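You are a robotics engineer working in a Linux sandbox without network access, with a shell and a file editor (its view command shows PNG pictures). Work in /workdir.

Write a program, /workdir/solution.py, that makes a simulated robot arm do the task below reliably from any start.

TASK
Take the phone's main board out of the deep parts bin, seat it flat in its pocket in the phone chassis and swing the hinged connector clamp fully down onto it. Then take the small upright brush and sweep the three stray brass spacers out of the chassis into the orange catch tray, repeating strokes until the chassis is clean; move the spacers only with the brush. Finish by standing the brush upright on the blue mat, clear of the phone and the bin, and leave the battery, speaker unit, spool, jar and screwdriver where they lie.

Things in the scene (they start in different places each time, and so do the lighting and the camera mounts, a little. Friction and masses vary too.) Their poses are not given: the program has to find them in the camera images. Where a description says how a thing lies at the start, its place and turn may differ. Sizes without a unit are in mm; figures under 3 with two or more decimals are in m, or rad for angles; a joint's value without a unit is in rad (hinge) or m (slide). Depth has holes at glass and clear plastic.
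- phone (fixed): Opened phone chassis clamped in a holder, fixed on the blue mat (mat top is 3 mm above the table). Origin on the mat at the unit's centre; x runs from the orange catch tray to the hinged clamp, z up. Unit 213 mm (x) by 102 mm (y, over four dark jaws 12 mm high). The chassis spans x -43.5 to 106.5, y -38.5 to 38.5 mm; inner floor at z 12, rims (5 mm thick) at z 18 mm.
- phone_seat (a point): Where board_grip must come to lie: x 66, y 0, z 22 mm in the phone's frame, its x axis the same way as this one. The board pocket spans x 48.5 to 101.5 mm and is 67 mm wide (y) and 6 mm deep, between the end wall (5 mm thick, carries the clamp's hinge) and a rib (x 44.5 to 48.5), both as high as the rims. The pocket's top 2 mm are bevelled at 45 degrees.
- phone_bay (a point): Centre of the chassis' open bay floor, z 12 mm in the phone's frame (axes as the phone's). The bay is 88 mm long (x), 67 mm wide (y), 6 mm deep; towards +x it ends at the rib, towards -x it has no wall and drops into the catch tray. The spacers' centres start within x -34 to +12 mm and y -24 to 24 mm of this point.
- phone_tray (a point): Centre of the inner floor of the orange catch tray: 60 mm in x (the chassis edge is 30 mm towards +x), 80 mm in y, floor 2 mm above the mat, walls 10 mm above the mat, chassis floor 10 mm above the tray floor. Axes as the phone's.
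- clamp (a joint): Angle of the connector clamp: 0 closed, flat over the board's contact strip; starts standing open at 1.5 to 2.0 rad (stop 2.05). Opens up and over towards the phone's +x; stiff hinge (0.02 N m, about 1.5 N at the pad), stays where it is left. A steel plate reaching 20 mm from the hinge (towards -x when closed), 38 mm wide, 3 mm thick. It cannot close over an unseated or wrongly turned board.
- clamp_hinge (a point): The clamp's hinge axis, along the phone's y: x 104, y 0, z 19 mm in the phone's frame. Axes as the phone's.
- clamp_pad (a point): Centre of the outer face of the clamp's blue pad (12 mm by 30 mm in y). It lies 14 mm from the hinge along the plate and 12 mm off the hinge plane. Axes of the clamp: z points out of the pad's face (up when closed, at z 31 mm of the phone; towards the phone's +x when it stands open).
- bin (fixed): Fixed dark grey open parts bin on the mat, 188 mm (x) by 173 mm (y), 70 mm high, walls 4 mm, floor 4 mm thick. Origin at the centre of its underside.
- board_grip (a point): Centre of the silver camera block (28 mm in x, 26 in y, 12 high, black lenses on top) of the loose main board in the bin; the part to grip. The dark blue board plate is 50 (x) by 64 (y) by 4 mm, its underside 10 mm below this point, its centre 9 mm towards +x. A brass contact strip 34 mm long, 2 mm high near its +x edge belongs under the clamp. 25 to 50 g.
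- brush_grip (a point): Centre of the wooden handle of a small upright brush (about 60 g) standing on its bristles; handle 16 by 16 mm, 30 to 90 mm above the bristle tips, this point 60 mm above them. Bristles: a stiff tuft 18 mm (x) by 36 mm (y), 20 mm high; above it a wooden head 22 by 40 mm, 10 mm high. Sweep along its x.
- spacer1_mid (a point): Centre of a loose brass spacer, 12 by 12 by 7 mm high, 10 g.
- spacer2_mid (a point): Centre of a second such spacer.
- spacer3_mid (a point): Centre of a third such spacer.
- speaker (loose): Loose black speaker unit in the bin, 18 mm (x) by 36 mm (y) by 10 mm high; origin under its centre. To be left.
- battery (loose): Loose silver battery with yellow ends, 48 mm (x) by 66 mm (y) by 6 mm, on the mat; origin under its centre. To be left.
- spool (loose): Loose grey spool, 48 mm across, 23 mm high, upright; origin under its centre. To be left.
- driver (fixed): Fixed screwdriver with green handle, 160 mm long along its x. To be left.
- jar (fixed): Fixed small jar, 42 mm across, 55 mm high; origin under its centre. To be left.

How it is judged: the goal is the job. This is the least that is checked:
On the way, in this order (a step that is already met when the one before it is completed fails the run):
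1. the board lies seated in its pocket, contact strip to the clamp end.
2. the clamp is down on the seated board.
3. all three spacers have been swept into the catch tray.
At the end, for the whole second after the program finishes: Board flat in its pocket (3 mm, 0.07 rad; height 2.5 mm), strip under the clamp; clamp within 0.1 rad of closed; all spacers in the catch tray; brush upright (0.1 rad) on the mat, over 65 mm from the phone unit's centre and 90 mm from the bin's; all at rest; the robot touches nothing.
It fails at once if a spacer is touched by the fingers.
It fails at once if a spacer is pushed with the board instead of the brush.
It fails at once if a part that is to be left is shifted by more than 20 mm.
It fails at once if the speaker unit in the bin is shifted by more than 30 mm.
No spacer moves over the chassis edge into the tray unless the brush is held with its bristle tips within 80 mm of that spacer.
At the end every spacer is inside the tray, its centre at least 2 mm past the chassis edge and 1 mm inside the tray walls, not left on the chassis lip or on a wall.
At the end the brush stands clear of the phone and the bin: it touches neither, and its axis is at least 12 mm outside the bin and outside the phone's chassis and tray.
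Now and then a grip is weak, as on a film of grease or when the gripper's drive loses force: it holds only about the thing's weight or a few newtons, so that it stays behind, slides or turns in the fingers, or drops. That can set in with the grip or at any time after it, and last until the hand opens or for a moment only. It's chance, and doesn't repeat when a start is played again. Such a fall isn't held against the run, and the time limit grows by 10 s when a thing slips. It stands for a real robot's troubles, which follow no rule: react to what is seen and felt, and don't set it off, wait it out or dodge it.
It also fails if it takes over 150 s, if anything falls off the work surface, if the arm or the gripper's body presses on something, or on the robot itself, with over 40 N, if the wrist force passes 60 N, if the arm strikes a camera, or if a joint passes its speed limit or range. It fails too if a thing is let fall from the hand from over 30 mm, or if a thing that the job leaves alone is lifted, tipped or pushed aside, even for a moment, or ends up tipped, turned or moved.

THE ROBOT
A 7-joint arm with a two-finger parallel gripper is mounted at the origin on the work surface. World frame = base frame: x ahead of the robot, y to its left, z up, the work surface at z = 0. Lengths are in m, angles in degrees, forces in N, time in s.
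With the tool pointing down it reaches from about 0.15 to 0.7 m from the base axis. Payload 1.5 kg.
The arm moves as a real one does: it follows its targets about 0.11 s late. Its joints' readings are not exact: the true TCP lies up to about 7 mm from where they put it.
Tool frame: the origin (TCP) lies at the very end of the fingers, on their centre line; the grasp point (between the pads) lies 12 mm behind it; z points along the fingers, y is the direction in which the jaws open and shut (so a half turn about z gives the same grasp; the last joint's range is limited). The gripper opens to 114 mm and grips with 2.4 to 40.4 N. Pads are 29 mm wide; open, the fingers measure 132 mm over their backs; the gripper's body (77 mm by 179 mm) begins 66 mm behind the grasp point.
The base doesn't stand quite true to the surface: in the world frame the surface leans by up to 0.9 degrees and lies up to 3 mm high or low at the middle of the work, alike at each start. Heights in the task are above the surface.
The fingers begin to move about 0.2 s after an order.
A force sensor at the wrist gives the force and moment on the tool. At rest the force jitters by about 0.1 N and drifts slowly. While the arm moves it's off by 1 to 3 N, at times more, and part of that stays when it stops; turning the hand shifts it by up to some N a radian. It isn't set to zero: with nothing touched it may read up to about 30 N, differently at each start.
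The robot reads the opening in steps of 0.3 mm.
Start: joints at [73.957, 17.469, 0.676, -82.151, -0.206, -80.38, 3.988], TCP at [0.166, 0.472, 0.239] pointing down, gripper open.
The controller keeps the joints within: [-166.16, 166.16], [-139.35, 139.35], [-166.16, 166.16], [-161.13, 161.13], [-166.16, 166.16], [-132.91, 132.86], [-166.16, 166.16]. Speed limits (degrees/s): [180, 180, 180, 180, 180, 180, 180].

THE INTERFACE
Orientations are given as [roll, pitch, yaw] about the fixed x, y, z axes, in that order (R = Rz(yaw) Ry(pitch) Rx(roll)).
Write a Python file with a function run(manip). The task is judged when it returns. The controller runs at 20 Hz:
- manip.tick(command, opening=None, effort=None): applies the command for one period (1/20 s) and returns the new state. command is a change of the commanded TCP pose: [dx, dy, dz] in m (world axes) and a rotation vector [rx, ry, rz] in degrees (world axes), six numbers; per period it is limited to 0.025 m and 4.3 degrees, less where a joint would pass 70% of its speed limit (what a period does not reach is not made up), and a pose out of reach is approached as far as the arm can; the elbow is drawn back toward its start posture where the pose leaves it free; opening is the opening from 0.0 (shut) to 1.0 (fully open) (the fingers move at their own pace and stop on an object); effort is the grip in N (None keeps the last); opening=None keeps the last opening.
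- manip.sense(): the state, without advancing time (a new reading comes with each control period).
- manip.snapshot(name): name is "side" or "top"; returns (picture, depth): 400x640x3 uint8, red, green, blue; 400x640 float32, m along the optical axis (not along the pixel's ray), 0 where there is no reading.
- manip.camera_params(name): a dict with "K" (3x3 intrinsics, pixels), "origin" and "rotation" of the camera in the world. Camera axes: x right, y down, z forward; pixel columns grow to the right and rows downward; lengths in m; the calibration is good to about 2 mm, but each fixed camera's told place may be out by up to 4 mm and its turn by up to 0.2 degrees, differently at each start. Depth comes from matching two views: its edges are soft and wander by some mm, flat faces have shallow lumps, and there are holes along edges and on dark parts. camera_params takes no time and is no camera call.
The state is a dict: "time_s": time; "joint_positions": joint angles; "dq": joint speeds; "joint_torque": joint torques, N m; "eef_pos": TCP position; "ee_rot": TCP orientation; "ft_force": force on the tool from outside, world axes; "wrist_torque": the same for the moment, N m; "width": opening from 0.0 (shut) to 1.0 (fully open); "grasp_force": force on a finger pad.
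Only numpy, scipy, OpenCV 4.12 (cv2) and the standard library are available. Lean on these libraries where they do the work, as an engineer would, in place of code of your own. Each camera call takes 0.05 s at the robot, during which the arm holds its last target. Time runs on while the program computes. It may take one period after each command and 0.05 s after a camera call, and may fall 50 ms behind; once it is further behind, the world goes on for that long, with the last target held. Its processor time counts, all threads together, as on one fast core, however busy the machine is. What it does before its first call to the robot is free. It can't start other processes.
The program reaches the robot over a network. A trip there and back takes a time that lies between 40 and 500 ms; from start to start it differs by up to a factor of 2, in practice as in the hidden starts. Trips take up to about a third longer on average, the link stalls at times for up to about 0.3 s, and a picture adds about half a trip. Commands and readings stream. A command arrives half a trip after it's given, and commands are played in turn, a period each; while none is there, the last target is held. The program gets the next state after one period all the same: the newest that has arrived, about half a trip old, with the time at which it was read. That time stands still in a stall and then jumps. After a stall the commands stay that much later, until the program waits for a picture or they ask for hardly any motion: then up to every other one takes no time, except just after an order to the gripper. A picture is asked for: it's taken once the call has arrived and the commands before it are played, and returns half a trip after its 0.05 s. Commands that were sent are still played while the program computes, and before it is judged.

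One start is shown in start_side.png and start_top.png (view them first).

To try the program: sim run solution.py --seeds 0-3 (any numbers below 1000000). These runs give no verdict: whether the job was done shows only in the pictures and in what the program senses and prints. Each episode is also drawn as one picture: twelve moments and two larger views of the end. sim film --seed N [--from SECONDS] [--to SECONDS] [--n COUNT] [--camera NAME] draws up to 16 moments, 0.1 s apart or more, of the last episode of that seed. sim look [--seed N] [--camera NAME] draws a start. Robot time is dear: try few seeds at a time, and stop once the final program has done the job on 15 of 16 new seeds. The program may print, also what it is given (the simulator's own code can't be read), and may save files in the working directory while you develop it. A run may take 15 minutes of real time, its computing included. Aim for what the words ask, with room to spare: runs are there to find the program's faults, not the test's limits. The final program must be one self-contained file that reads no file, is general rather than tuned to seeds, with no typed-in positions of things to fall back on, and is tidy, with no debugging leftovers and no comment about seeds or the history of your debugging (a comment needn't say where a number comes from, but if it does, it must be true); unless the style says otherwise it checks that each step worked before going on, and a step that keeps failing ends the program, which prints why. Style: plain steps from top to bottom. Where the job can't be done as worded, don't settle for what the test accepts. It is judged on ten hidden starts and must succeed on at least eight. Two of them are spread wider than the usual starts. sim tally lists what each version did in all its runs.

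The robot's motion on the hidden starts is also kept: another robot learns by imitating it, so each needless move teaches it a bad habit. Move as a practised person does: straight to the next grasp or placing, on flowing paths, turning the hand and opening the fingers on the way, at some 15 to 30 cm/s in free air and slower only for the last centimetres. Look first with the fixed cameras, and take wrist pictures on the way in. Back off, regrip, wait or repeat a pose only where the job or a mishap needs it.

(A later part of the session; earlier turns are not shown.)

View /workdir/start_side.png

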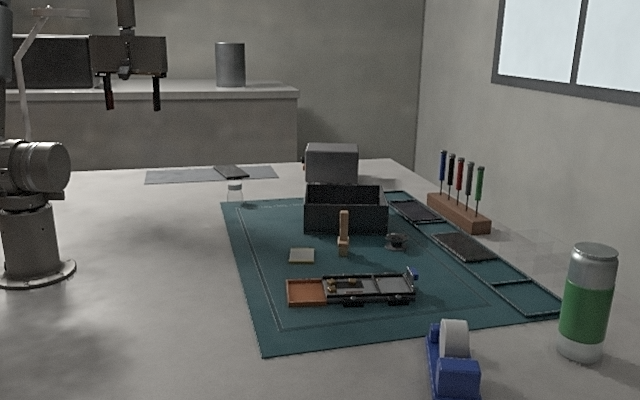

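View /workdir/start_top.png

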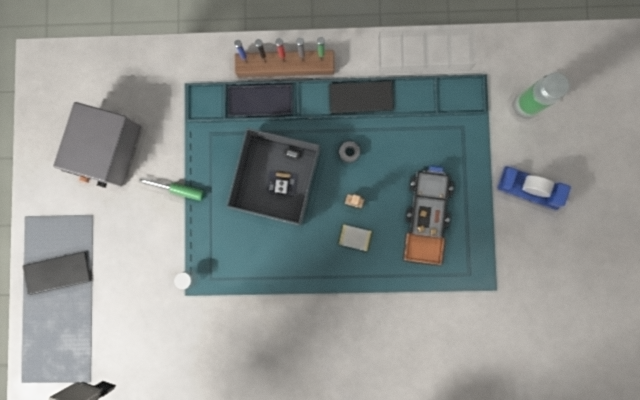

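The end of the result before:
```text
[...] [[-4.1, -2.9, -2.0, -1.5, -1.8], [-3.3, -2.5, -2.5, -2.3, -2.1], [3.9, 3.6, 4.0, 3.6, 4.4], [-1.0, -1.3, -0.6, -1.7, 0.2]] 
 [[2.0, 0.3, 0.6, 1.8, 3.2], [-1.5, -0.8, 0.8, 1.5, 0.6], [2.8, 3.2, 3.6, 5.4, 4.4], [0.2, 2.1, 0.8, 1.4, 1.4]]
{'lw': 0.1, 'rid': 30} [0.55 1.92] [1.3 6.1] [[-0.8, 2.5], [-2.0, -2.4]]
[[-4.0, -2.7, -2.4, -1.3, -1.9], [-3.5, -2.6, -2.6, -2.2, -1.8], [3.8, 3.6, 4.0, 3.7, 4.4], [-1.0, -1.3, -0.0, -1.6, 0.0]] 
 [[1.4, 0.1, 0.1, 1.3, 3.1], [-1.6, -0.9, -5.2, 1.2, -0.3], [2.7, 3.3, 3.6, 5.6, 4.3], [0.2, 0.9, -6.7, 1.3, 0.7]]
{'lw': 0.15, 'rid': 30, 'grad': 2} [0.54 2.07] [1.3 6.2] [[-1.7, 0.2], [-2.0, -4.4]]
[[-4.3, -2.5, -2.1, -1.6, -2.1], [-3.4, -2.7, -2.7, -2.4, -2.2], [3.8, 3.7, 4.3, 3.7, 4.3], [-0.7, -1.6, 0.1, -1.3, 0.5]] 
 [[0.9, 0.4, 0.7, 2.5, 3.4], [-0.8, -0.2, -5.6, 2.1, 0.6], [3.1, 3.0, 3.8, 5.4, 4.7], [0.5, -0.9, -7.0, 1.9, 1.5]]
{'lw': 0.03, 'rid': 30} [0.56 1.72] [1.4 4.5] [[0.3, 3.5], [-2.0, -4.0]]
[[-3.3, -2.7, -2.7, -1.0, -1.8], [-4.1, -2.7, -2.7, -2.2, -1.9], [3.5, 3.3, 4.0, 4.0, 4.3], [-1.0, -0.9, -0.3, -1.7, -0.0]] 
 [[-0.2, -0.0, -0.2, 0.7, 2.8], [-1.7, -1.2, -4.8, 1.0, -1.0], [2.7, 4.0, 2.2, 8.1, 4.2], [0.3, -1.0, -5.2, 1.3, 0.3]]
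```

```bash
cd /workdir; cat > solution.py <<'E'
"""Seat the phone's main board, close its clamp, sweep the spacers out and park the brush.

Poses come from fitting box models to the top camera's colour picture. The hand is found in the
same way, which gives the offset between that camera and the arm's own readings.
World points are in m; points in a thing's own frame, and heights above the mat, are in mm.
"""
import itertools

import cv2
import numpy as np
from scipy.optimize import least_squares
from scipy.spatial.transform import Rotation
from scipy.special import expit

cv2.setNumThreads(1)

MM = 1e-3
PERIOD = 0.05
FULL_OPENING = 114.0
FAST, BRISK, SLOW, CREEP = 0.26, 0.11, 0.02, 0.005  # m/s
TURN_SPEED = 60.0  # degrees/s
TRIES = 4

TRAVEL = 112.0  # fingertip height that carries the board over the bin and the brush
BOARD_HOLD = 7.5  # fingertips above the board's underside
BRUSH_HOLD = 42.0  # fingertips above the bristle tips
FLOOR = 12.0  # height of the chassis floor
SEAT_X = 66.0
EDGE_X = -43.5  # where the chassis drops into the tray


class Failure(Exception):
    """The job cannot be finished."""


class Mishap(Exception):
    """A move went wrong in a way that another try may put right."""


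# ---------------------------------------------------------------- geometry

def mat_z(x, y):
    """The mat's top in the arm's readings: a plane calibrated by touching it with the fingers."""
    return 0.00594 + 0.0020 * (x - 0.5) - 0.0022 * y


class Frame:
    """A pose; calling it turns its own points (mm) into world points (m)."""

    def __init__(self, origin, rotation):
        self.origin, self.rotation = np.asarray(origin, float), rotation

    def __call__(self, points):
        return self.origin + self.rotation.apply(np.asarray(points, float) * MM)

    def local(self, points):
        return self.rotation.inv().apply(points - self.origin) / MM

    @property
    def yaw(self):
        x, y, _ = self.rotation.apply([1, 0, 0])
        return np.degrees(np.arctan2(y, x))


def level_frame(x, y, yaw, height=0.0):
    return Frame([x, y, mat_z(x, y) + height * MM], Rotation.from_euler("z", yaw, degrees=True))


def at_height(point, height):
    return np.array([point[0], point[1], mat_z(point[0], point[1]) + height * MM])


def wrap(angle, period=360.0):
    return (angle + period / 2) % period - period / 2


def box(x0, x1, y0, y1, z0, z1):
    return np.array(list(itertools.product((x0, x1), (y0, y1), (z0, z1))), float)


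def disc(x, y, radius, z):
    a = np.arange(8) * np.pi / 4
    return np.c_[x + radius * np.cos(a), y + radius * np.sin(a), np.full(8, z)]


# Models: convex parts from the bottom up; parts of the same name share a colour.
JAWS = [(x, y) for x in (0, 75) for y in (-45, 45)]
PHONE = ([("jaw", box(x - 17, x + 17, y - 6, y + 6, 0, 12)) for x, y in JAWS]
         + [("screw", disc(x, y, 4.5, 13)) for x, y in JAWS]
         + [("tray wall", box(-106.5, -43.5, -43, 43, 0, 10)),
            ("tray", box(-103.5, -43.5, -40, 40, 10, 10)),
            ("rim", box(-43.5, 106.5, -38.5, 38.5, 0, 18)),
            ("bay", box(-43.5, 44.5, -33.5, 33.5, 15, 15)),
            ("pocket", box(48.5, 101.5, -33.5, 33.5, 15, 15)),
            ("foil", box(-24, 24, -5, 24, 12, 12)),
            ("cable", box(-9, 20, -26, -17, 12, 12))])
BOARD = [("plate", box(-16, 34, -32, 32, 0, 4)),
         ("chip", box(-10, 3, 19, 30, 4, 5)), ("shield", box(8, 20, -28, -16, 4, 5)),
         ("strip", box(24, 31, -17, 17, 4, 6)),
         ("block side", box(-14, 14, -13, 13, 4, 16)), ("block", box(-14, 14, -13, 13, 16, 16)),
         ("lens", disc(-7, 0, 5, 16)), ("lens", disc(7, 0, 5, 16))]
BOARD_COLOURS = {"plate": (38, 38, 48), "chip": (90, 90, 95), "shield": (130, 130, 135),
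                 "strip": (125, 105, 70), "block side": (60, 60, 60), "block": (170, 170, 175),
                 "lens": (65, 65, 65), "rest": (55, 55, 58)}
BRUSH = [("wood", box(-9, 9, -18, 18, 0, 20)), ("wood", box(-11, 11, -20, 20, 20, 30)),
         ("handle", box(-8, 8, -8, 8, 30, 90)), ("top", box(-8, 8, -8, 8, 90, 90))]
HAND = [("side", box(-21, 21, -90, 90, -181, -97)), ("cap", box(-21, 21, -90, 90, -181, -181)),
        ("top", box(-21, 21, -83, 83, -181, -181))]


# ---------------------------------------------------------------- seeing

class View:
    """One picture with its camera model."""

    def __init__(self, params, picture, depth):
        self.K, self.origin = np.asarray(params["K"]), np.asarray(params["origin"])
        self.R = Rotation.from_euler("xyz", params["rotation"], degrees=True).as_matrix()
        self.picture, self.depth = picture.astype(np.float32), depth
        self.red, self.green, self.blue = cv2.split(cv2.GaussianBlur(self.picture, (0, 0), 0.8))

    def project(self, points):
        q = (points - self.origin) @ self.R @ self.K.T
        return q[..., :2] / q[..., 2:]

    def rays(self, pixels):
        return np.insert(np.asarray(pixels, float), 2, 1, axis=-1) @ np.linalg.inv(self.K).T @ self.R.T

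    def on_level(self, pixels, height):
        """World points of pixels that show something at this height above the mat."""
        rays = self.rays(pixels)
        z = mat_z(*self.origin[:2]) + height * MM
        return self.origin + rays * (z - self.origin[2]) / rays[..., 2:]

    def heights(self):
        """Rough height of every pixel above the mat, from depth; holes count as low."""
        pixels = np.moveaxis(np.indices(self.depth.shape)[::-1], 0, -1)
        z = self.origin[2] + self.rays(pixels)[..., 2] * self.depth
        z -= np.median(z[self.teal() & (self.depth > 0)])
        return cv2.medianBlur(np.where(self.depth > 0, z / MM, 0).astype(np.float32), 3)

    def region(self, points):
        mask = np.zeros(self.depth.shape, np.uint8)
        cv2.fillConvexPoly(mask, cv2.convexHull(self.project(points).round().astype(np.int32)), 1)
        return mask > 0

    def teal(self):
        return ((np.minimum(self.green, self.blue) > 1.15 * self.red + 3)
                & (abs(self.green - self.blue) < 0.25 * self.green))

    def coverage(self, model, frame, pixels):
        """Share of each pixel that each colour of the model covers, and the share left over."""
        shares, rest = {}, np.ones(len(pixels), np.float32)
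        for name, corners in model[::-1]:
            hull = cv2.convexHull(self.project(frame(corners)).astype(np.float32))[:, 0]
            edges = np.roll(hull, -1, axis=0) - hull
            normals = np.c_[-edges[:, 1], edges[:, 0]] / np.linalg.norm(edges, axis=1, keepdims=True)
            inside = normals @ pixels.T - (normals * hull).sum(1, keepdims=True)
            share = expit(inside / 0.5).prod(0) * rest
            shares[name], rest = shares.get(name, 0) + share, rest - share
        return {**shares, "rest": rest}


def pixels_of(mask):
    return np.argwhere(mask)[:, ::-1].astype(np.float32)


def blobs(mask):
    """The connected parts of a mask, largest first."""
    _, labels, stats, _ = cv2.connectedComponentsWithStats(mask.astype(np.uint8))
    return (labels == 1 + i for i in np.argsort(-stats[1:, cv2.CC_STAT_AREA]))


def grow(mask, radius):
    return cv2.dilate(mask.astype(np.uint8), np.ones((2 * radius + 1,) * 2)) > 0


def light_and_hue(colours, light_weight):
    return colours @ np.array([[light_weight] * 3, [1, -1, 0], [0, 1, -1]]).T


def unexplained(columns, values):
    """What the best linear mix of the columns leaves of the values."""
    columns = columns.astype(float)
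    gram = columns.T @ columns + 1e-3 * np.eye(columns.shape[1])
    return columns @ np.linalg.solve(gram, columns.T @ values) - values


def refine(residual, start):
    def slope(x):
        return np.array([(residual(x + d) - residual(x - d)) / 0.6 for d in 0.3 * np.eye(len(x))]).T
    return least_squares(residual, start, slope, loss="soft_l1", f_scale=6, max_nfev=12, ftol=1e-4)


def fit_level(view, model, guess, height, region):
    """Refine the place and turn of a level model; also returns the share of the picture explained."""
    pixels, colours = pixels_of(region), light_and_hue(view.picture[region], 0.33)

    def frame(x):
        return level_frame(*(guess.origin[:2] + x[:2] * MM), guess.yaw + x[2], height)

    def residual(x):
        return unexplained(np.array(list(view.coverage(model, frame(x), pixels).values())).T, colours).ravel()

    best = refine(residual, np.zeros(3))
    return frame(best.x), 1 - np.sum(best.fun ** 2) / np.sum((colours - colours.mean(0)) ** 2)


def rectangle(points):
    """Centre of the rectangle round world points, and the direction of its short side."""
    (x, y), (a, b), angle = cv2.minAreaRect((points[:, :2] / MM).astype(np.float32))
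    return x * MM, y * MM, angle if a < b else angle + 90


def find_mat(view):
    outline = cv2.convexHull(pixels_of(next(blobs(view.teal()))).astype(np.int32))
    return cv2.fillConvexPoly(np.zeros(view.depth.shape, np.uint8), outline, 1) > 0


def find_phone(view, mat):
    """The orange tray gives the axis; the chassis lies at the end where the mat is covered."""
    tray = next(blobs(mat & (view.red > 1.35 * view.green) & (view.green > 1.1 * view.blue)), None)
    if tray is None:
        raise Failure("the orange tray is not in sight")
    x, y, yaw = rectangle(view.on_level(pixels_of(tray), 10))
    covered = mat & ~view.teal()
    ends = [level_frame(*level_frame(x, y, a)([75, 0, 0])[:2], a) for a in (yaw, yaw + 180)]
    phone = max(ends, key=lambda f: covered[view.region(f(box(-40, 100, -35, 35, 12, 12)))].mean())
    for _ in range(2):
        phone, quality = fit_level(view, PHONE, phone, 0, view.region(phone(box(-113, 105, -54, 54, 12, 12))))
    if quality < 0.6:
        raise Failure("the phone does not look as described")
    return phone


def find_bin(view, mat):
    """The bin is the largest tall thing on the mat."""
    walls = next(blobs(grow(view.heights() > 35, 3) & mat))
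    return level_frame(*rectangle(view.on_level(pixels_of(walls), 70)))


def find_board(view, scene):
    """Search the mat and its border for the board's face at every turn, then refine."""
    u, v, w, h = cv2.boundingRect(grow(scene.mat, 30).astype(np.uint8))
    area = view.picture[v:v + h, u:u + w]
    patch = pixels_of(np.ones((29, 29))) - 14
    matches = []
    for yaw in range(-180, 180, 12):
        sample = level_frame(*view.origin[:2], yaw)
        shares = view.coverage(BOARD, sample, patch + view.project(sample([9, 0, 12])))
        template = sum(np.outer(shares[name], colour) for name, colour in BOARD_COLOURS.items())
        scores = cv2.matchTemplate(area, template.reshape(29, 29, 3).astype(np.float32), cv2.TM_CCOEFF_NORMED)
        _, score, _, corner = cv2.minMaxLoc(scores)
        matches.append((score, yaw, corner))
    score, yaw, corner = max(matches)
    pixel = np.add(corner, (u + 14, v + 14))
    height = scene.ground(view.on_level(pixel, 16))
    centre = level_frame(*view.on_level(pixel, height + 12)[:2], yaw)
    board = level_frame(*centre([-9, 0, 0])[:2], yaw, height)
    board, quality = fit_level(view, BOARD, board, height, view.region(board(box(-19, 36, -31, 31, 4, 16))))
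    print(f"board: match {score:.2f}, fit {quality:.2f}")
    if score < 0.55 or quality < 0.6:
        raise Failure("the board is nowhere to be seen face up")
    return board


def wood(view):
    return (view.red > 1.1 * view.green) & (view.green > 1.12 * view.blue) & (view.red > 60)


def find_brush(view, scene):
    """The brush is the wood-coloured thing that stands tall."""
    heights = view.heights()
    for blob in blobs(wood(view) & scene.mat):
        if 70 < blob.sum() < 400 and 45 < np.percentile(heights[blob], 90) < 110:
            x, y, yaw = rectangle(view.on_level(pixels_of(blob), 40))
            fits = [fit_level(view, BRUSH, level_frame(x, y, yaw + turn), 0, grow(blob, 3)) for turn in (-25, 0, 25)]
            brush, quality = max(fits, key=lambda fit: fit[1])
            print(f"brush: fit {quality:.2f}")
            return brush
    return None


def find_spacers(view, phone):
    """Points of brass on the bay floor and its lip, in the phone's frame."""
    yellow = (view.green - view.blue) - 0.5 * abs(view.red - view.green)
    bay = view.region(phone(box(EDGE_X - 1, 42, -34, 34, 18, 18)))
    brass = bay & (yellow - np.median(yellow[bay]) > 0.1 * view.green + 3)
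    found = [phone.local(view.on_level(pixels_of(blob), 18))[:, :2] for blob in blobs(brass) if blob.sum() >= 6]
    return np.vstack(found) if found else np.zeros((0, 2))


def hand_offset(view, background, tool):
    """Where the camera sees the hand less where the arm reads it, from one end of the hand's body."""
    end = np.sign(tool.rotation.apply([0, 1, 0]) @ [0, -1, 0])  # the wrist's motor hides the left end
    above = (tool.origin[2] - mat_z(*tool.origin[:2])) / MM + 210
    region = view.region(tool(box(-36, 36, 55 * end, 106 * end, -181, -181))) & ~grow(view.heights() > above, 2)
    if region.sum() < 400:
        return None
    pixels, colours = pixels_of(region), light_and_hue(view.picture[region], 0.15)
    behind = light_and_hue(cv2.GaussianBlur(background.picture, (0, 0), 0.5)[region], 0.15)
    ramp = np.c_[np.ones(len(pixels)), (pixels - pixels.mean(0)) / 15]  # lets the shading vary

    def residual(x):
        shares = view.coverage(HAND, Frame(tool.origin + np.r_[x, 0] * MM, tool.rotation), pixels)
        hand, rest = shares["top"] + 0.88 * shares["cap"] + 0.8 * shares["side"], shares["rest"]
        own = [hand[:, None] * ramp, np.c_[hand, rest], np.c_[hand, rest]]
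        return np.concatenate([unexplained(np.c_[own[c], (rest * behind[:, c])[:, None] * ramp], colours[:, c])
                               for c in range(3)])

    start = min(itertools.product(np.arange(-12., 13, 3), repeat=2), key=lambda x: abs(residual(x)).sum())
    return np.r_[refine(residual, start).x, 0] * MM


class Scene:
    """The fixed things, as the top camera sees them, and the latest picture of the loose ones."""

    def __init__(self, view):
        self.view = view
        self.mat = find_mat(view)
        self.phone = find_phone(view, self.mat)
        self.bin = find_bin(view, self.mat)

    def ground(self, point):
        """Height of what a thing lying at this point rests on."""
        x, y, _ = self.phone.local(point)
        if EDGE_X < x < 110 and abs(y) < 42:
            return FLOOR
        return 4.0 if abs(self.bin.local(point)[:2]).max() < 88 else 0.0

    def carry_height(self, start, goal):
        """Height for the bristle tips: just over the phone, or over the bin if that is in the way."""
        near_bin = abs(self.bin.local(np.linspace(start, goal, 20))[:, :2]).max(1).min() < 94 + 24
        return 85.0 if near_bin else 40.0

    def parking_place(self):
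        """Open mat close to the tray's far end, from where the arm leaves the phone in sight."""
        bare = cv2.morphologyEx(self.view.teal().astype(np.uint8), cv2.MORPH_CLOSE, np.ones((3, 3)))
        room = cv2.distanceTransform(bare & self.mat, cv2.DIST_L2, 5) * self.view.origin[2] / self.view.K[0, 0]
        places = self.view.on_level(pixels_of(room > 0.042), 0)
        if not len(places):
            raise Failure("there is no room on the mat for the brush")
        return places[np.linalg.norm(places - self.phone([-155, 0, 0]), axis=1).argmin()]


# ---------------------------------------------------------------- moving

def tool_rotation(yaw, tilt):
    return Rotation.from_euler("xyz", [180, tilt, yaw], degrees=True)


class Arm:
    """Streams smooth paths. Points are given as the top camera sees them."""

    def __init__(self, manip):
        self.manip = manip
        self.state = manip.sense()
        self.sightings = []
        self.offset = np.zeros(3)
        self.held_width = None
        self.log = []
        self.adopt_reading()

    def adopt_reading(self):
        self.target = np.array(self.state["eef_pos"])
        self.rotation = Rotation.from_euler("xyz", self.state["ee_rot"], degrees=True)
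        _, self.tilt, self.yaw = self.state["ee_rot"]

    @property
    def position(self):
        return self.target + self.offset

    @property
    def width(self):
        return self.state["width"] * FULL_OPENING

    def tick(self, pose=None, opening=None, effort=None):
        """One period towards pose (x, y, z, yaw, tilt), watching what is held."""
        step = np.zeros(6)
        if pose is not None:
            rotation = tool_rotation(*pose[3:])
            step = np.r_[pose[:3] - self.target, (rotation * self.rotation.inv()).as_rotvec(degrees=True)]
            self.target, self.rotation, (self.yaw, self.tilt) = pose[:3], rotation, pose[3:]
        self.state = self.manip.tick(step, None if opening is None else opening / FULL_OPENING, effort)
        self.log.append(np.r_[self.state["eef_pos"], self.state["ft_force"]])

    def move(self, *legs, yaw=None, tilt=None, opening=None, effort=None):
        """Flow through legs (point, speed) with rounded corners; turn and open along the longest leg."""
        points = np.array([self.target] + [point - self.offset for point, _ in legs])
        lengths = np.linalg.norm(np.diff(points, axis=0), axis=1)
        times = np.maximum(lengths / [speed for _, speed in legs], 1e-3)
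        start = np.array([self.yaw, self.tilt])
        turn = np.array([self.yaw if yaw is None else yaw, self.tilt if tilt is None else tilt]) - start
        main = np.linalg.norm(np.diff(points[:, :2], axis=0), axis=1).argmax()
        times[main] = max(times[main], np.linalg.norm(turn) / TURN_SPEED)
        poses = np.c_[points, start + np.outer(np.arange(len(points)) > main, turn)]
        knots = np.r_[0, np.cumsum(times)]
        window = np.hanning(11)[1:-1]
        clock = np.arange(-len(window) + 2, knots[-1] / PERIOD + len(window)) * PERIOD
        path = [np.convolve(np.interp(clock, knots, axis), window / window.sum(), "valid") for axis in poses.T]
        for i, pose in enumerate(np.transpose(path)):
            self.tick(pose, opening if i * PERIOD >= knots[main] else None, effort)
            if self.held_width and self.width < self.held_width - 6:
                self.held_width = None
                raise Mishap("it slipped out of the fingers")

    def wait(self, seconds, **gripper):
        for _ in range(round(seconds / PERIOD)):
            self.tick(**gripper)

    def settle(self):
        """Wait until the late readings show the arm at rest at its target; returns the force."""
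        for _ in range(40):
            self.tick()
            recent = np.array(self.log[-5:])
            if (np.linalg.norm(recent[-1, :3] - self.target) < 0.004 and np.ptp(recent[:, :3], axis=0).max() < 2e-4
                    and np.ptp(recent[:, 5]) < 1.0 and len(np.unique(recent[:, 5])) > 3):
                break
        return recent[:, 3:].mean(0)

    def look(self):
        self.wait(0.25)
        view = View(self.manip.camera_params("top"), *self.manip.snapshot("top"))
        self.state = self.manip.sense()
        return view

    def sight_hand(self, scene):
        """Measure the offset between camera and arm here, in free air."""
        view = self.look()
        if np.linalg.norm(self.state["eef_pos"] - self.target) > 1.5 * MM:
            self.adopt_reading()
        tool = Frame(self.state["eef_pos"], Rotation.from_euler("xyz", self.state["ee_rot"], degrees=True))
        offset = hand_offset(view, scene.view, tool)
        if offset is not None:
            self.sightings.append(offset)
            self.offset = np.median(self.sightings, axis=0)
            print("hand seen off its reading by", (offset[:2] / MM).round(1), "mm")

    def grip(self, width, effort):
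        """Close on a thing of this width and check that it is between the fingers."""
        widths = []
        for _ in range(50):
            self.tick(opening=0, effort=effort)
            widths.append(self.width)
            if self.width < 3 or (self.state["grasp_force"] > 1 and len(widths) > 3 and np.ptp(widths[-3:]) < 0.4):
                break
        print(f"gripped {self.width:.1f} mm with {self.state['grasp_force']:.1f} N")
        if abs(self.width - width) > 3:
            raise Mishap(f"the fingers closed to {self.width:.0f} mm, not {width:.0f}")
        self.held_width = width

    def release(self, opening):
        self.held_width = None
        self.wait(0.45, opening=opening)

    def press(self, point, free_force, limit):
        """Creep down past a surface expected at point until it pushes back, at most limit mm deep."""
        for depth in np.arange(0.7, limit + 0.01, 0.6):
            if self.position[2] > point[2] - (depth - 0.1) * MM:
                self.move((point - [0, 0, depth * MM], CREEP))
            push = self.settle() - free_force
            print(f"  press {depth:.1f}: {push.round(1)}")
            if push[2] > 3.0:
                return True
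        return False

    def force_between(self, low, high):
        """Median force while the fingertips last came down from world height high to low."""
        log = np.array(self.log)
        log = log[np.flatnonzero(log[:, 2] > high)[-1]:]
        return np.median(log[:max(np.sum(log[:, 2] > low), 1), 3:], axis=0)


# ---------------------------------------------------------------- the steps

def look_again(arm, scene):
    """After a mishap: let go, draw the arm back towards its base, out of the picture, and look."""
    arm.release(max(arm.width + 10, 42))
    here = arm.position
    back = here * 0.26 / np.linalg.norm(here[:2])
    arm.move((at_height(here, TRAVEL), BRISK * 1.5), (at_height(back, TRAVEL + 20), FAST), tilt=0)
    scene.view = arm.look()


def pick_board(arm, scene, board):
    yaw = board.yaw
    arm.move((at_height(board.origin, TRAVEL + 15), FAST), (at_height(board.origin, 85), FAST),
             yaw=yaw, tilt=0, opening=42)
    arm.sight_hand(scene)
    arm.move((board([0, 0, 28]), 0.16), (board([0, 0, BOARD_HOLD]), 0.05), yaw=yaw, tilt=0)
    arm.grip(26, effort=20)


def seat_board(arm, scene):
    """Carry the board to its pocket and press it home; True if it was felt to go in cleanly."""
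    phone, here = scene.phone, arm.position

    def over_seat(height, back=0.0):
        return phone([SEAT_X - back, 0, height + BOARD_HOLD])

    arm.move((here + [0, 0, 8 * MM], 0.06), (at_height(here, TRAVEL), 0.2),
             (at_height(over_seat(0, 4), TRAVEL), FAST), (over_seat(46, 4), 0.2), yaw=phone.yaw)
    arm.sight_hand(scene)
    arm.move((over_seat(33, 3), 0.06), (over_seat(23), 0.04), (over_seat(FLOOR + 1), 0.015),
             (over_seat(FLOOR - 0.7), CREEP), effort=8)
    arm.settle()
    free = arm.force_between(over_seat(19)[2], over_seat(25)[2])
    entry = arm.force_between(over_seat(FLOOR + 1)[2], over_seat(FLOOR + 3.5)[2]) - free
    home = arm.press(over_seat(FLOOR), free + [0, 0, max(entry[2], 0)], limit=1.9)
    print("force on entering the pocket:", entry.round(1), "N")
    arm.release(36)
    return home and entry[2] < 3.0


def is_seated(board, phone):
    x, y, _ = phone.local(board.origin)
    turn = wrap(board.yaw - phone.yaw)
    print(f"board lies {x - SEAT_X:.1f} mm, {y:.1f} mm, {turn:.1f} degrees off its seat")
    return abs(x - SEAT_X) < 2.2 and abs(y) < 2.2 and abs(turn) < 4


def fit_board(arm, scene):
    board = find_board(scene.view, scene)
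    for _ in range(TRIES):
        try:
            pick_board(arm, scene, board)
            if seat_board(arm, scene):
                return
        except Mishap as mishap:
            print("board:", mishap)
        look_again(arm, scene)
        board = find_board(scene.view, scene)
        if is_seated(board, scene.phone):
            return
    raise Failure("the board could not be seated")


def close_clamp(arm, scene):
    """With shut fingers, push the pad round the hinge and press it down."""
    phone, here = scene.phone, arm.position

    def edge(x, z):
        """Fingertip centre when its leading edge is at (x, z) from the hinge."""
        return phone([104 + x + 14.5, 0, 19 + z])

    def on_pad(angle, along):
        return edge(12 * np.sin(angle) - along * np.cos(angle), 12 * np.cos(angle) + along * np.sin(angle))

    arc = [(on_pad(angle, 17 - 1.5 * angle), 0.045) for angle in np.linspace(1.9, 0.3, 9)]
    closed = on_pad(0, 17)
    arm.move((at_height(here, max(52, phone.local(here)[2])), BRISK), (edge(26, 33), 0.16), (edge(25, 10), BRISK),
             *arc, (on_pad(0.1, 17), SLOW * 0.75), (closed - [0, 0, 0.7 * MM], CREEP), yaw=phone.yaw, opening=0)
    arm.settle()
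    free = arm.force_between(closed[2] + 1.5 * MM, closed[2] + 4 * MM)
    down = arm.press(closed, free, limit=2.5)
    height = (arm.state["eef_pos"][2] - closed[2]) / MM
    print(f"clamp pad pressed to {height:.1f} mm from closed")
    if not down or height > 1.2:
        raise Failure("the clamp would not close")


def pick_brush(arm, brush):
    yaw = wrap(brush.yaw, 180)
    here = arm.position
    arm.move((at_height(here, TRAVEL - 5), 0.2), (brush([0, 0, TRAVEL]), FAST), (brush([0, 0, 92]), BRISK),
             (brush([0, 0, BRUSH_HOLD]), 0.14), yaw=yaw, opening=38)
    arm.grip(16, effort=15)


def sweep(arm, scene, brass):
    """One stroke if the brush spans all the brass, else one along each wall."""
    phone, here = scene.phone, arm.position
    left, right = brass[:, 1].max(), brass[:, 1].min()
    middle = np.clip((left + right) / 2, -12.5, 12.5)
    lanes = [middle] if left - right < 32 else [12.5, -12.5]
    if phone.local(here)[1] < 0:
        lanes.reverse()
    behind = min(brass[:, 0].max() + 17, 32.5)

    def tips(x, y, z):
        return phone([x, y, z + BRUSH_HOLD])

    high = scene.carry_height(here, tips(behind, lanes[0], 0))
    arm.move((at_height(here, high + BRUSH_HOLD), BRISK), (tips(behind, lanes[0], high), 0.2),
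             (tips(behind, lanes[0], 24), BRISK), (tips(behind, lanes[0], FLOOR + 2), 0.04), yaw=phone.yaw)
    for i, lane in enumerate(lanes):
        if i:
            arm.move((tips(EDGE_X - 3, lanes[0], 30), BRISK), (tips(behind, lane, 30), 0.18),
                     (tips(behind, lane, FLOOR + 2), 0.045))
        arm.move((tips(EDGE_X - 4, lane, FLOOR + 2), BRISK))


def stand_brush(arm, scene):
    """Set the bristles down on open mat, still holding the handle."""
    place, here = scene.parking_place(), arm.position
    high = scene.carry_height(here, place) + BRUSH_HOLD
    arm.move((at_height(here, high), BRISK), (at_height(place, high), 0.2),
             (at_height(place, BRUSH_HOLD + 6), BRISK), (at_height(place, BRUSH_HOLD), SLOW), effort=8)


def clean_chassis(arm, scene):
    brush, brass = find_brush(scene.view, scene), find_spacers(scene.view, scene.phone)
    pick_brush(arm, brush)
    for _ in range(TRIES):
        sweep(arm, scene, brass)
        stand_brush(arm, scene)
        brass = find_spacers(arm.look(), scene.phone)
        print("brass left", len(brass))
        if not len(brass):
            break
    arm.release(38)
    here = arm.position
    arm.move((at_height(here, TRAVEL), 0.16), (at_height(here * 0.8, TRAVEL + 20), FAST))
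    scene.view = arm.look()
    is_seated(find_board(scene.view, scene), scene.phone)
    find_brush(scene.view, scene)


def run(manip):
    try:
        view = View(manip.camera_params("top"), *manip.snapshot("top"))
        arm = Arm(manip)
        scene = Scene(view)
        fit_board(arm, scene)
        close_clamp(arm, scene)
        clean_chassis(arm, scene)
        print("done")
    except Failure as failure:
        print("stopped:", failure)
E
cat > t4.py <<'E'
from solution import *
import pickle,glob,time
def starts():
    for f in sorted(glob.glob('d/*.pkl')):
        g=pickle.load(open(f,'rb'))
        if 'top' in g: yield View(g['top_p'],*g['top'][0])
        elif 'shots' in g: yield View(g['top_p'],*g['shots'][0]['top'])
def rect(s,fr,x0,x1,y0,y1,z,res):
        a,b=np.meshgrid(np.arange(x0,x1+res/2,res),np.arange(y1,y0-res/2,-res))
        q=s.project(fr(np.c_[a.ravel(),b.ravel(),np.full(a.size,z)])).reshape(a.shape+(2,)).astype('f4')
        return cv2.remap(s.picture,q,None,cv2.INTER_CUBIC).clip(0,255).astype('u1')
def draw(V,im,fr,M,o,k):
    for n,c in M: cv2.polylines(im,[(cv2.convexHull(((V.project(fr(c))-o+.5)*k-.5).astype('f4'))*16).astype('i4')],True,(0,255,0),1,cv2.LINE_AA,4)
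if __name__=='__main__':
  rows=[];A=[]
  for V in starts():
    t=time.process_time();S=Scene(V);t1=time.process_time();b=find_board(V,S);t2=time.process_time();br=find_brush(V,S);sp=find_spacers(V,S.phone);pk=S.parking_place()
    print(round(t1-t,2),round(t2-t1,2),round(time.process_time()-t2,2),S.phone.origin.round(4),round(S.phone.yaw,1),round(br.yaw),len(sp),S.phone.local(pk).round(),S.bin.local(b.origin).round())
    a=rect(V,S.phone,-115,125,-60,60,15,.4)
    for x,y in sp: cv2.circle(a,(int((x+115)/.4),int((60-y)/.4)),1,(0,0,255),-1)
    P=lambda x,y:(int(round((x+115)/.4)),int(round((60-y)/.4)))
    cv2.rectangle(a,P(48.5,33.5),P(101.5,-33.5),(0,255,0))
    for x,y in JAWS: cv2.circle(a,P(x,y),2,(255,0,0),-1)
    r=[a]
    for f,M in((b,BOARD),(br,BRUSH)):
        o=V.project(f([0,0,20])).round().astype(int)-21; im=cv2.resize(V.picture[o[1]:o[1]+43,o[0]:o[0]+43].astype('u1'),None,fx=7,fy=7,interpolation=cv2.INTER_CUBIC);draw(V,im,f,M[1:],o,7);r.append(im)
    rows.append(np.hstack(r))
  cv2.imwrite('a.png',np.hstack([np.vstack(rows[:5]),np.vstack(rows[5:10])])[...,::-1])
E
python3 t4.py
```

View /workdir/a.png

```text
board: match 0.84, fit 0.91
brush: fit 0.91
0.68 0.72 0.08 [ 0.5598 -0.1058  0.0063] -3.0 162 0 [-148.  -66.   -0.] [-49.  43.   4.]
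board: match 0.92, fit 0.93
brush: fit 0.84
0.81 0.7 0.08 [ 0.5503 -0.1154  0.0063] -12.5 134 35 [-153.   34.   -0.] [ 6. 14.  4.]
board: match 0.88, fit 0.90
brush: fit 0.86
1.01 0.71 0.06 [0.5695 0.1218 0.0058] 11.3 13 0 [-156.    1.   -0.] [ 9. 39.  4.]
board: match 0.90, fit 0.93
brush: fit 0.86
1.13 0.69 0.07 [ 0.5446 -0.1642  0.0064] -10.6 28 0 [-148.   62.   -1.] [ 2. 25.  4.]
board: match 0.88, fit 0.91
brush: fit 0.81
1.6 0.75 0.08 [0.5529 0.1601 0.0057] 1.7 27 0 [-148.  -61.    0.] [40. 39.  4.]
board: match 0.90, fit 0.92
brush: fit 0.82
1.02 0.68 0.07 [ 0.5418 -0.1893  0.0064] -11.1 37 28 [-151.   54.   -1.] [15. 30.  4.]
board: match 0.87, fit 0.92
brush: fit 0.88
0.94 0.71 0.07 [0.5475 0.1819 0.0056] -5.4 -174 20 [-148.   56.    0.] [ 2. 14.  4.]
board: match 0.91, fit 0.94
brush: fit 0.87
1.17 0.69 0.08 [0.5631 0.219  0.0056] -7.1 112 32 [-155.   -0.    0.] [46. 26.  4.]
board: match 0.89, fit 0.91
brush: fit 0.83
0.94 0.7 0.09 [0.4931 0.2179 0.0054] 6.8 -171 24 [-92. -91.   0.] [83. 11.  4.]
board: match 0.90, fit 0.92
brush: fit 0.89
0.91 0.78 0.08 [ 0.5826 -0.1736  0.0065] 6.8 133 14 [-156.    1.   -1.] [-8. 31.  4.]
```

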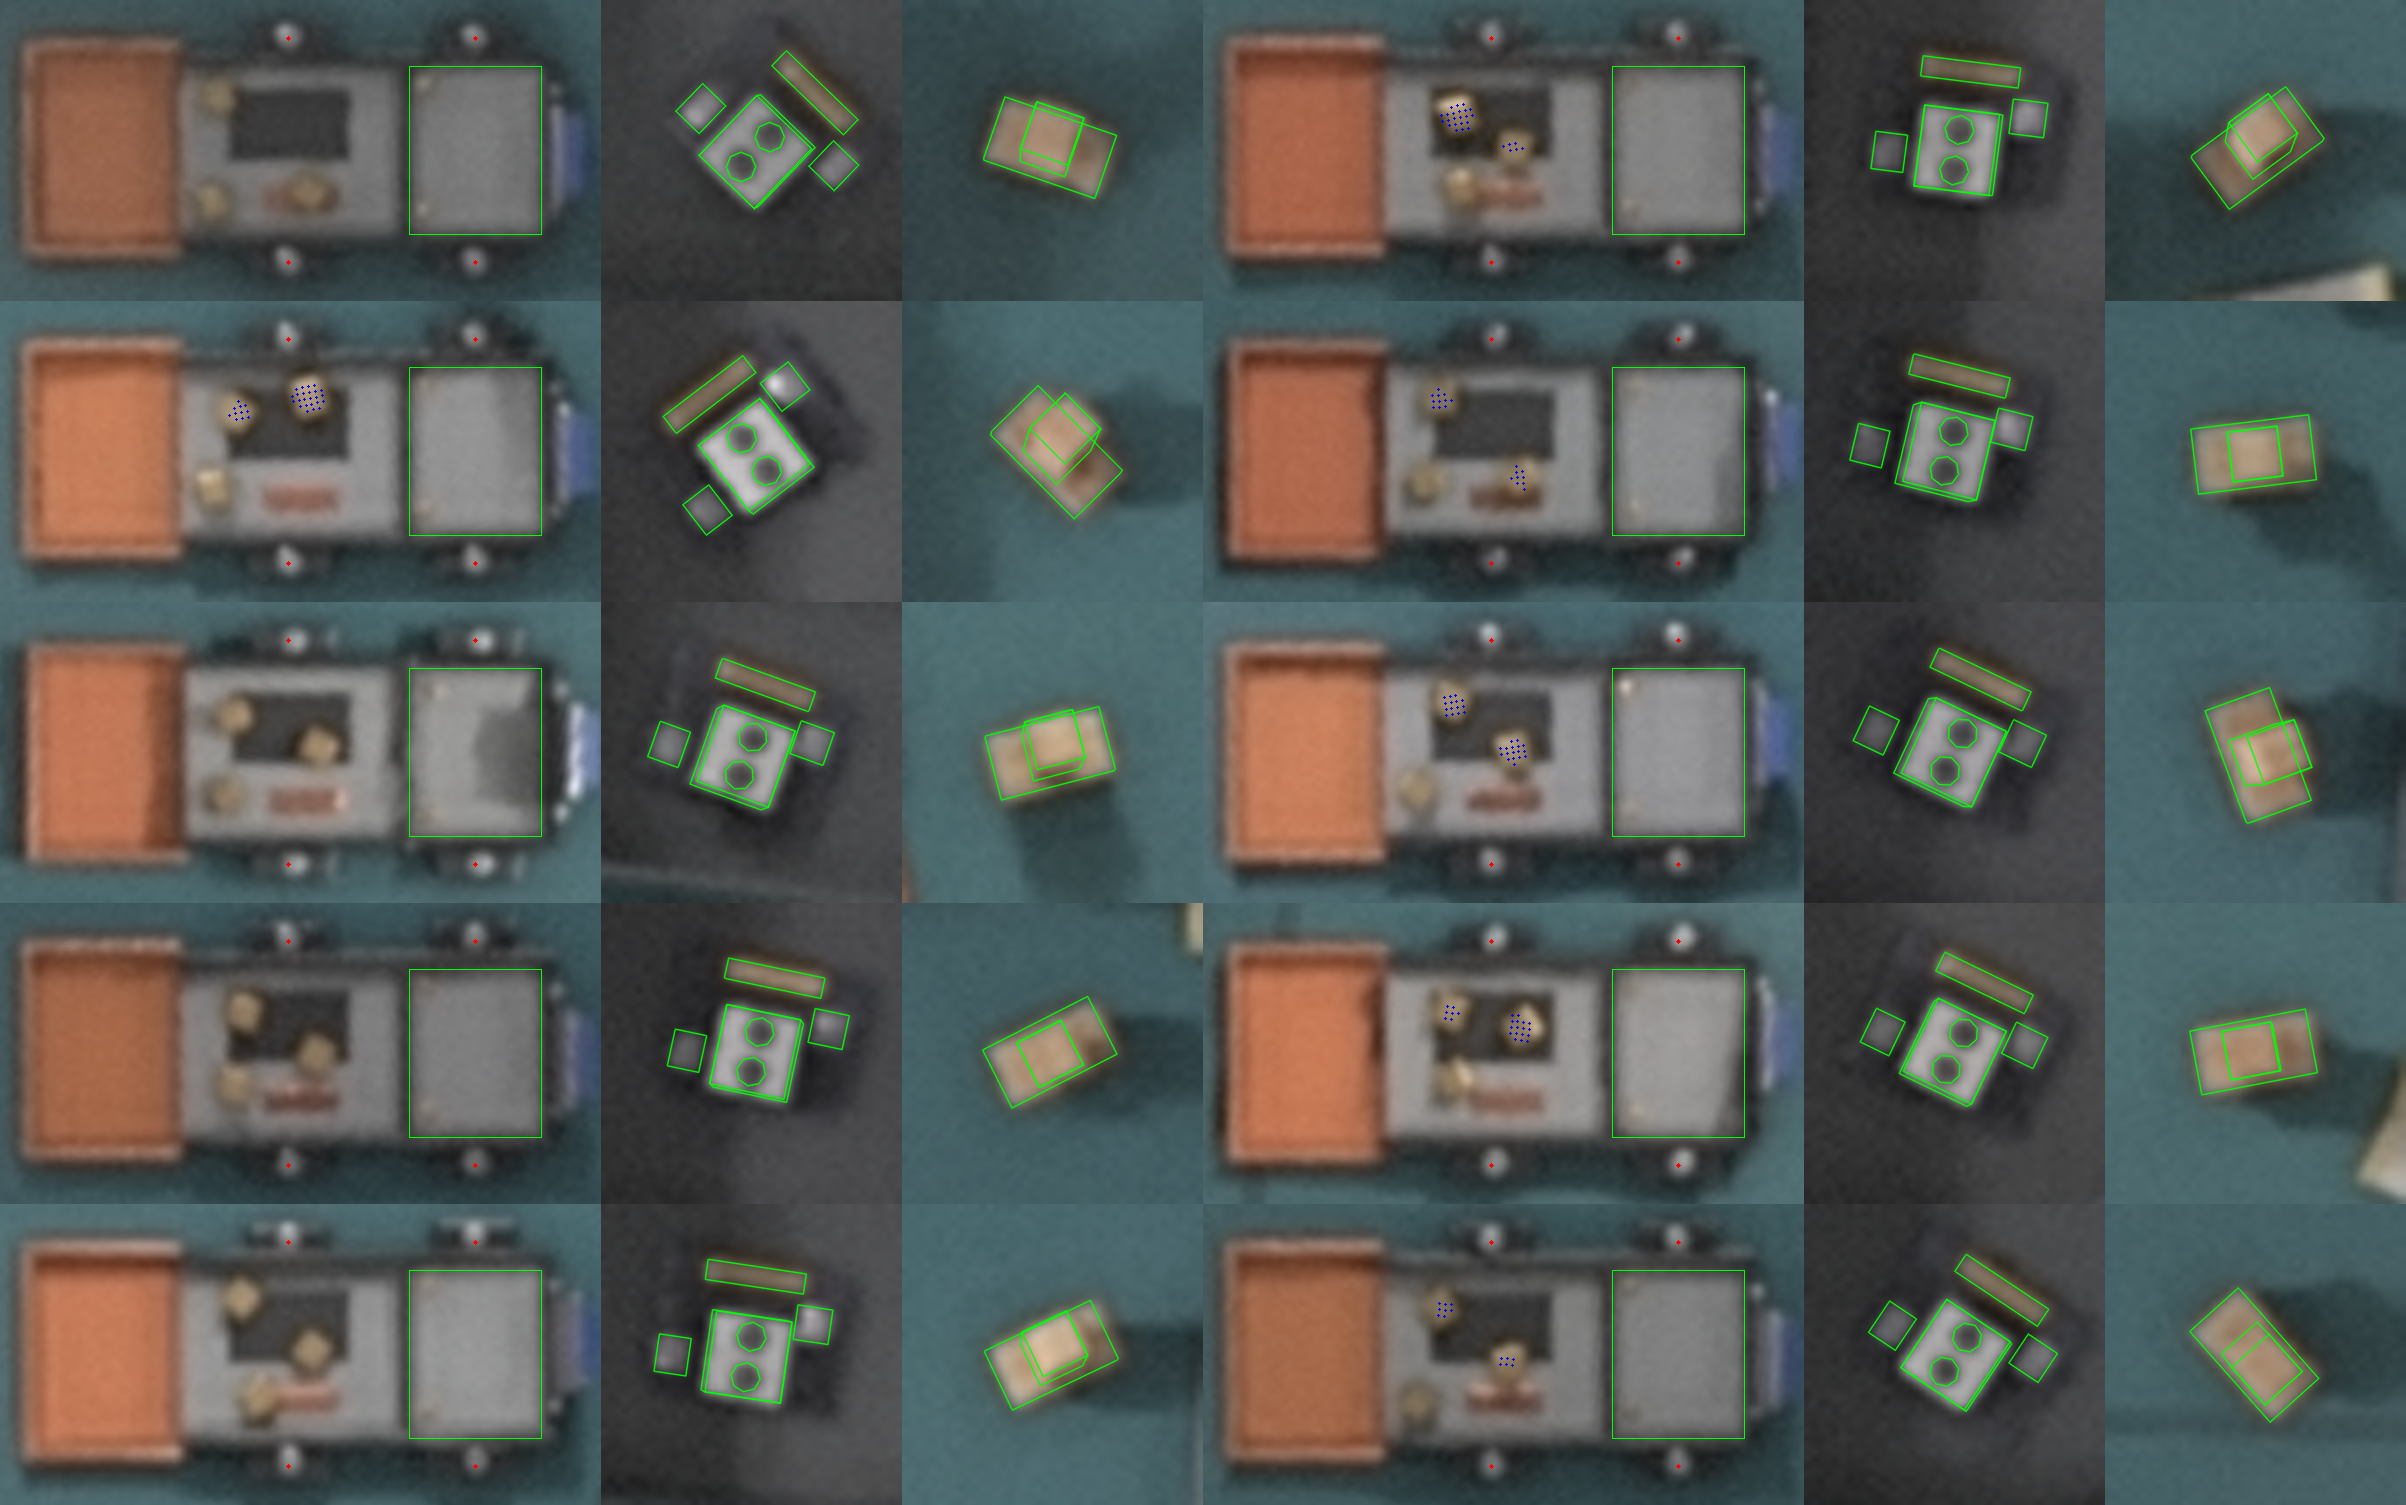

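```bash
cd /workdir; cat > t5.py <<'E'
from t4 import *
import cProfile,pstats
A=[];Y=[];H=[]
for V in starts():
    S=Scene(V);o=[]
    for x,y in JAWS:
        f=Frame(S.phone([x,y,0]),S.phone.rotation);a=rect(V,f,-7,7,-6,6,13,.25).astype(float).mean(2);w=(a-(a.min()+a.max())/2).clip(0)
        v,u=np.indices(a.shape);o.append([(w*u).sum()/w.sum()*.25-7,6-(w*v).sum()/w.sum()*.25])
    o=np.array(o);print(o.mean(0).round(2),o[2:].mean(0).round(2),o[:,1].round(1))
    A.append(rect(V,S.phone,-115,125,-60,60,12,.2))
    y=(V.green-V.blue)-.5*abs(V.red-V.green); bay=V.region(S.phone(box(EDGE_X - 1, 42, -34, 34, 18, 18)))
    y=y-np.median(y[bay]);print('   ',np.percentile(y[bay],[5,50,80,90,95,99]).round(1),np.percentile(V.green[bay],75))
    P=V.picture;V.picture=np.repeat((y*10+50)[...,None],3,2);Y.append(rect(V,S.phone,-110,50,-45,45,18,.5));V.picture=P
    h=V.heights();im=np.dstack([(h>35)*255,S.mat*60,h*0]).astype('u1');draw(V,im,S.bin,[('',box(-90,90,-90,90,70,70))],0,1);H.append(im[70:330,170:490])
cv2.imwrite('a.png',np.vstack([np.hstack([y[:,:320] for y in Y[:5]]),np.hstack([y[:,:320] for y in Y[5:10]]),np.hstack(H[:5]),np.hstack(H[5:10])]))
a=np.mean(A,0);g=a.mean(2)
def cr(p,x0,st): 
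    d=np.abs(np.gradient(cv2.GaussianBlur(p[None],(0,0),3)[0]));return [round(x0+st*i,1) for i in range(1,len(d)-1) if d[i]>d[i-1] and d[i]>=d[i+1] and d[i]>.5]
print('y at x=75',cr(g[:,900:1000].mean(1),60,-.2));print('y at x=20',cr(g[:,665:680].mean(1),60,-.2));print('x at y=15',cr(g[200:240].mean(0),-115,.2));print('x at y=-21',cr(g[395:415].mean(0),-115,.2));print('tray',cr(a[:,150:250,0].mean(1),60,-.2))
cProfile.run('S=Scene(V);find_board(V,S)','p');pstats.Stats('p').sort_stats('cumtime').print_stats(14)
E
python3 t5.py | cut -c1-170
```

View /workdir/a.png

```text
[-0.51  1.16] [-0.52  0.95] [1.3 1.5 0.8 1.1]
    [-0.9  0.   2.3  5.7  8.6 11.7] 107.68368
[-0.16  1.48] [-0.31  1.48] [1.2 1.7 1.4 1.5]
    [-3.3  0.   4.2  9.4 13.8 18.9] 138.54697
[3.4  0.05] [3.3  0.08] [ 0.1 -0.1  0.3 -0.1]
    [-3.1  0.   2.4  5.6  8.8 12.7] 134.9693
[0.06 1.97] [0.1  2.05] [1.  2.8 1.4 2.7]
    [-2.   0.   2.5  6.5  9.7 13.2] 116.3929
[0.37 3.44] [0.15 3.41] [3.2 3.8 2.9 3.9]
    [-2.6  0.   3.2  7.6 11.3 16.1] 138.23012
[0.25 1.65] [-0.03  1.89] [1.3 1.6 1.7 2.1]
    [-2.6  0.   4.1  8.4 12.3 16.6] 123.32007
[2.54 2.34] [2.54 2.52] [2.1 2.2 2.8 2.3]
    [-2.6  0.   3.3  7.7 11.3 15.7] 122.463234
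[-0.33  2.73] [-0.54  2.81] [2.1 3.2 2.2 3.4]
    [-2.   0.   3.8  9.  13.9 18.8] 139.295
[1.9  1.96] [1.88 2.12] [1.7 1.9 2.2 2.1]
    [-2.6  0.   3.5  8.1 12.  16.6] 140.0597
[0.01 1.6 ] [-0.27  1.81] [0.7 2.  1.7 1.9]
    [-2.   0.   2.5  6.2  9.6 14.6] 115.73021
y at x=75 [50.6, 43.6, 34.0, -33.0, -40.2, -47.8, -54.6]
y at x=20 [38.0, 31.6, 24.4, -3.8, -14.8, -23.6, -33.4, -55.4]
x at y=15 [-111.0, -105.8, -97.2, -48.4, -42.4, -29.8, -24.8, -20.2, -13.0, 18.8, 25.0, 44.4, 49.6, 101.4, 106.8, 117.6]
x at y=-21 [-110.8, -105.6, -97.0, -47.8, -42.2, -15.6, -9.0, 20.4, 45.0, 50.0, 101.6, 106.4]
tray [45.0, 39.8, 34.4, -33.6, -42.8]
board: match 0.90, fit 0.92
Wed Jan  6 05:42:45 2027    p

         94205 function calls in 0.712 seconds

   Ordered by: cumulative time
   List reduced from 263 to 14 due to restriction <14>

   ncalls  tottime  percall  cumtime  percall filename:lineno(function)
        1    0.000    0.000    0.711    0.711 {built-in method builtins.exec}
        1    0.000    0.000    0.711    0.711 <string>:1(<module>)
        1    0.001    0.001    0.487    0.487 /workdir/solution.py:242(find_board)
       30    0.413    0.014    0.413    0.014 {matchTemplate}
        3    0.001    0.000    0.247    0.082 /workdir/solution.py:195(fit_level)
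        3    0.000    0.000    0.244    0.081 /workdir/solution.py:189(refine)
      132    0.172    0.001    0.244    0.002 /workdir/solution.py:151(coverage)
      102    0.001    0.000    0.232    0.002 /workdir/solution.py:202(residual)
        1    0.000    0.000    0.224    0.224 /workdir/solution.py:318(__init__)
        1    0.000    0.000    0.210    0.210 /workdir/solution.py:220(find_phone)
       14    0.001    0.000    0.196    0.014 /workdir/solution.py:190(slope)
```

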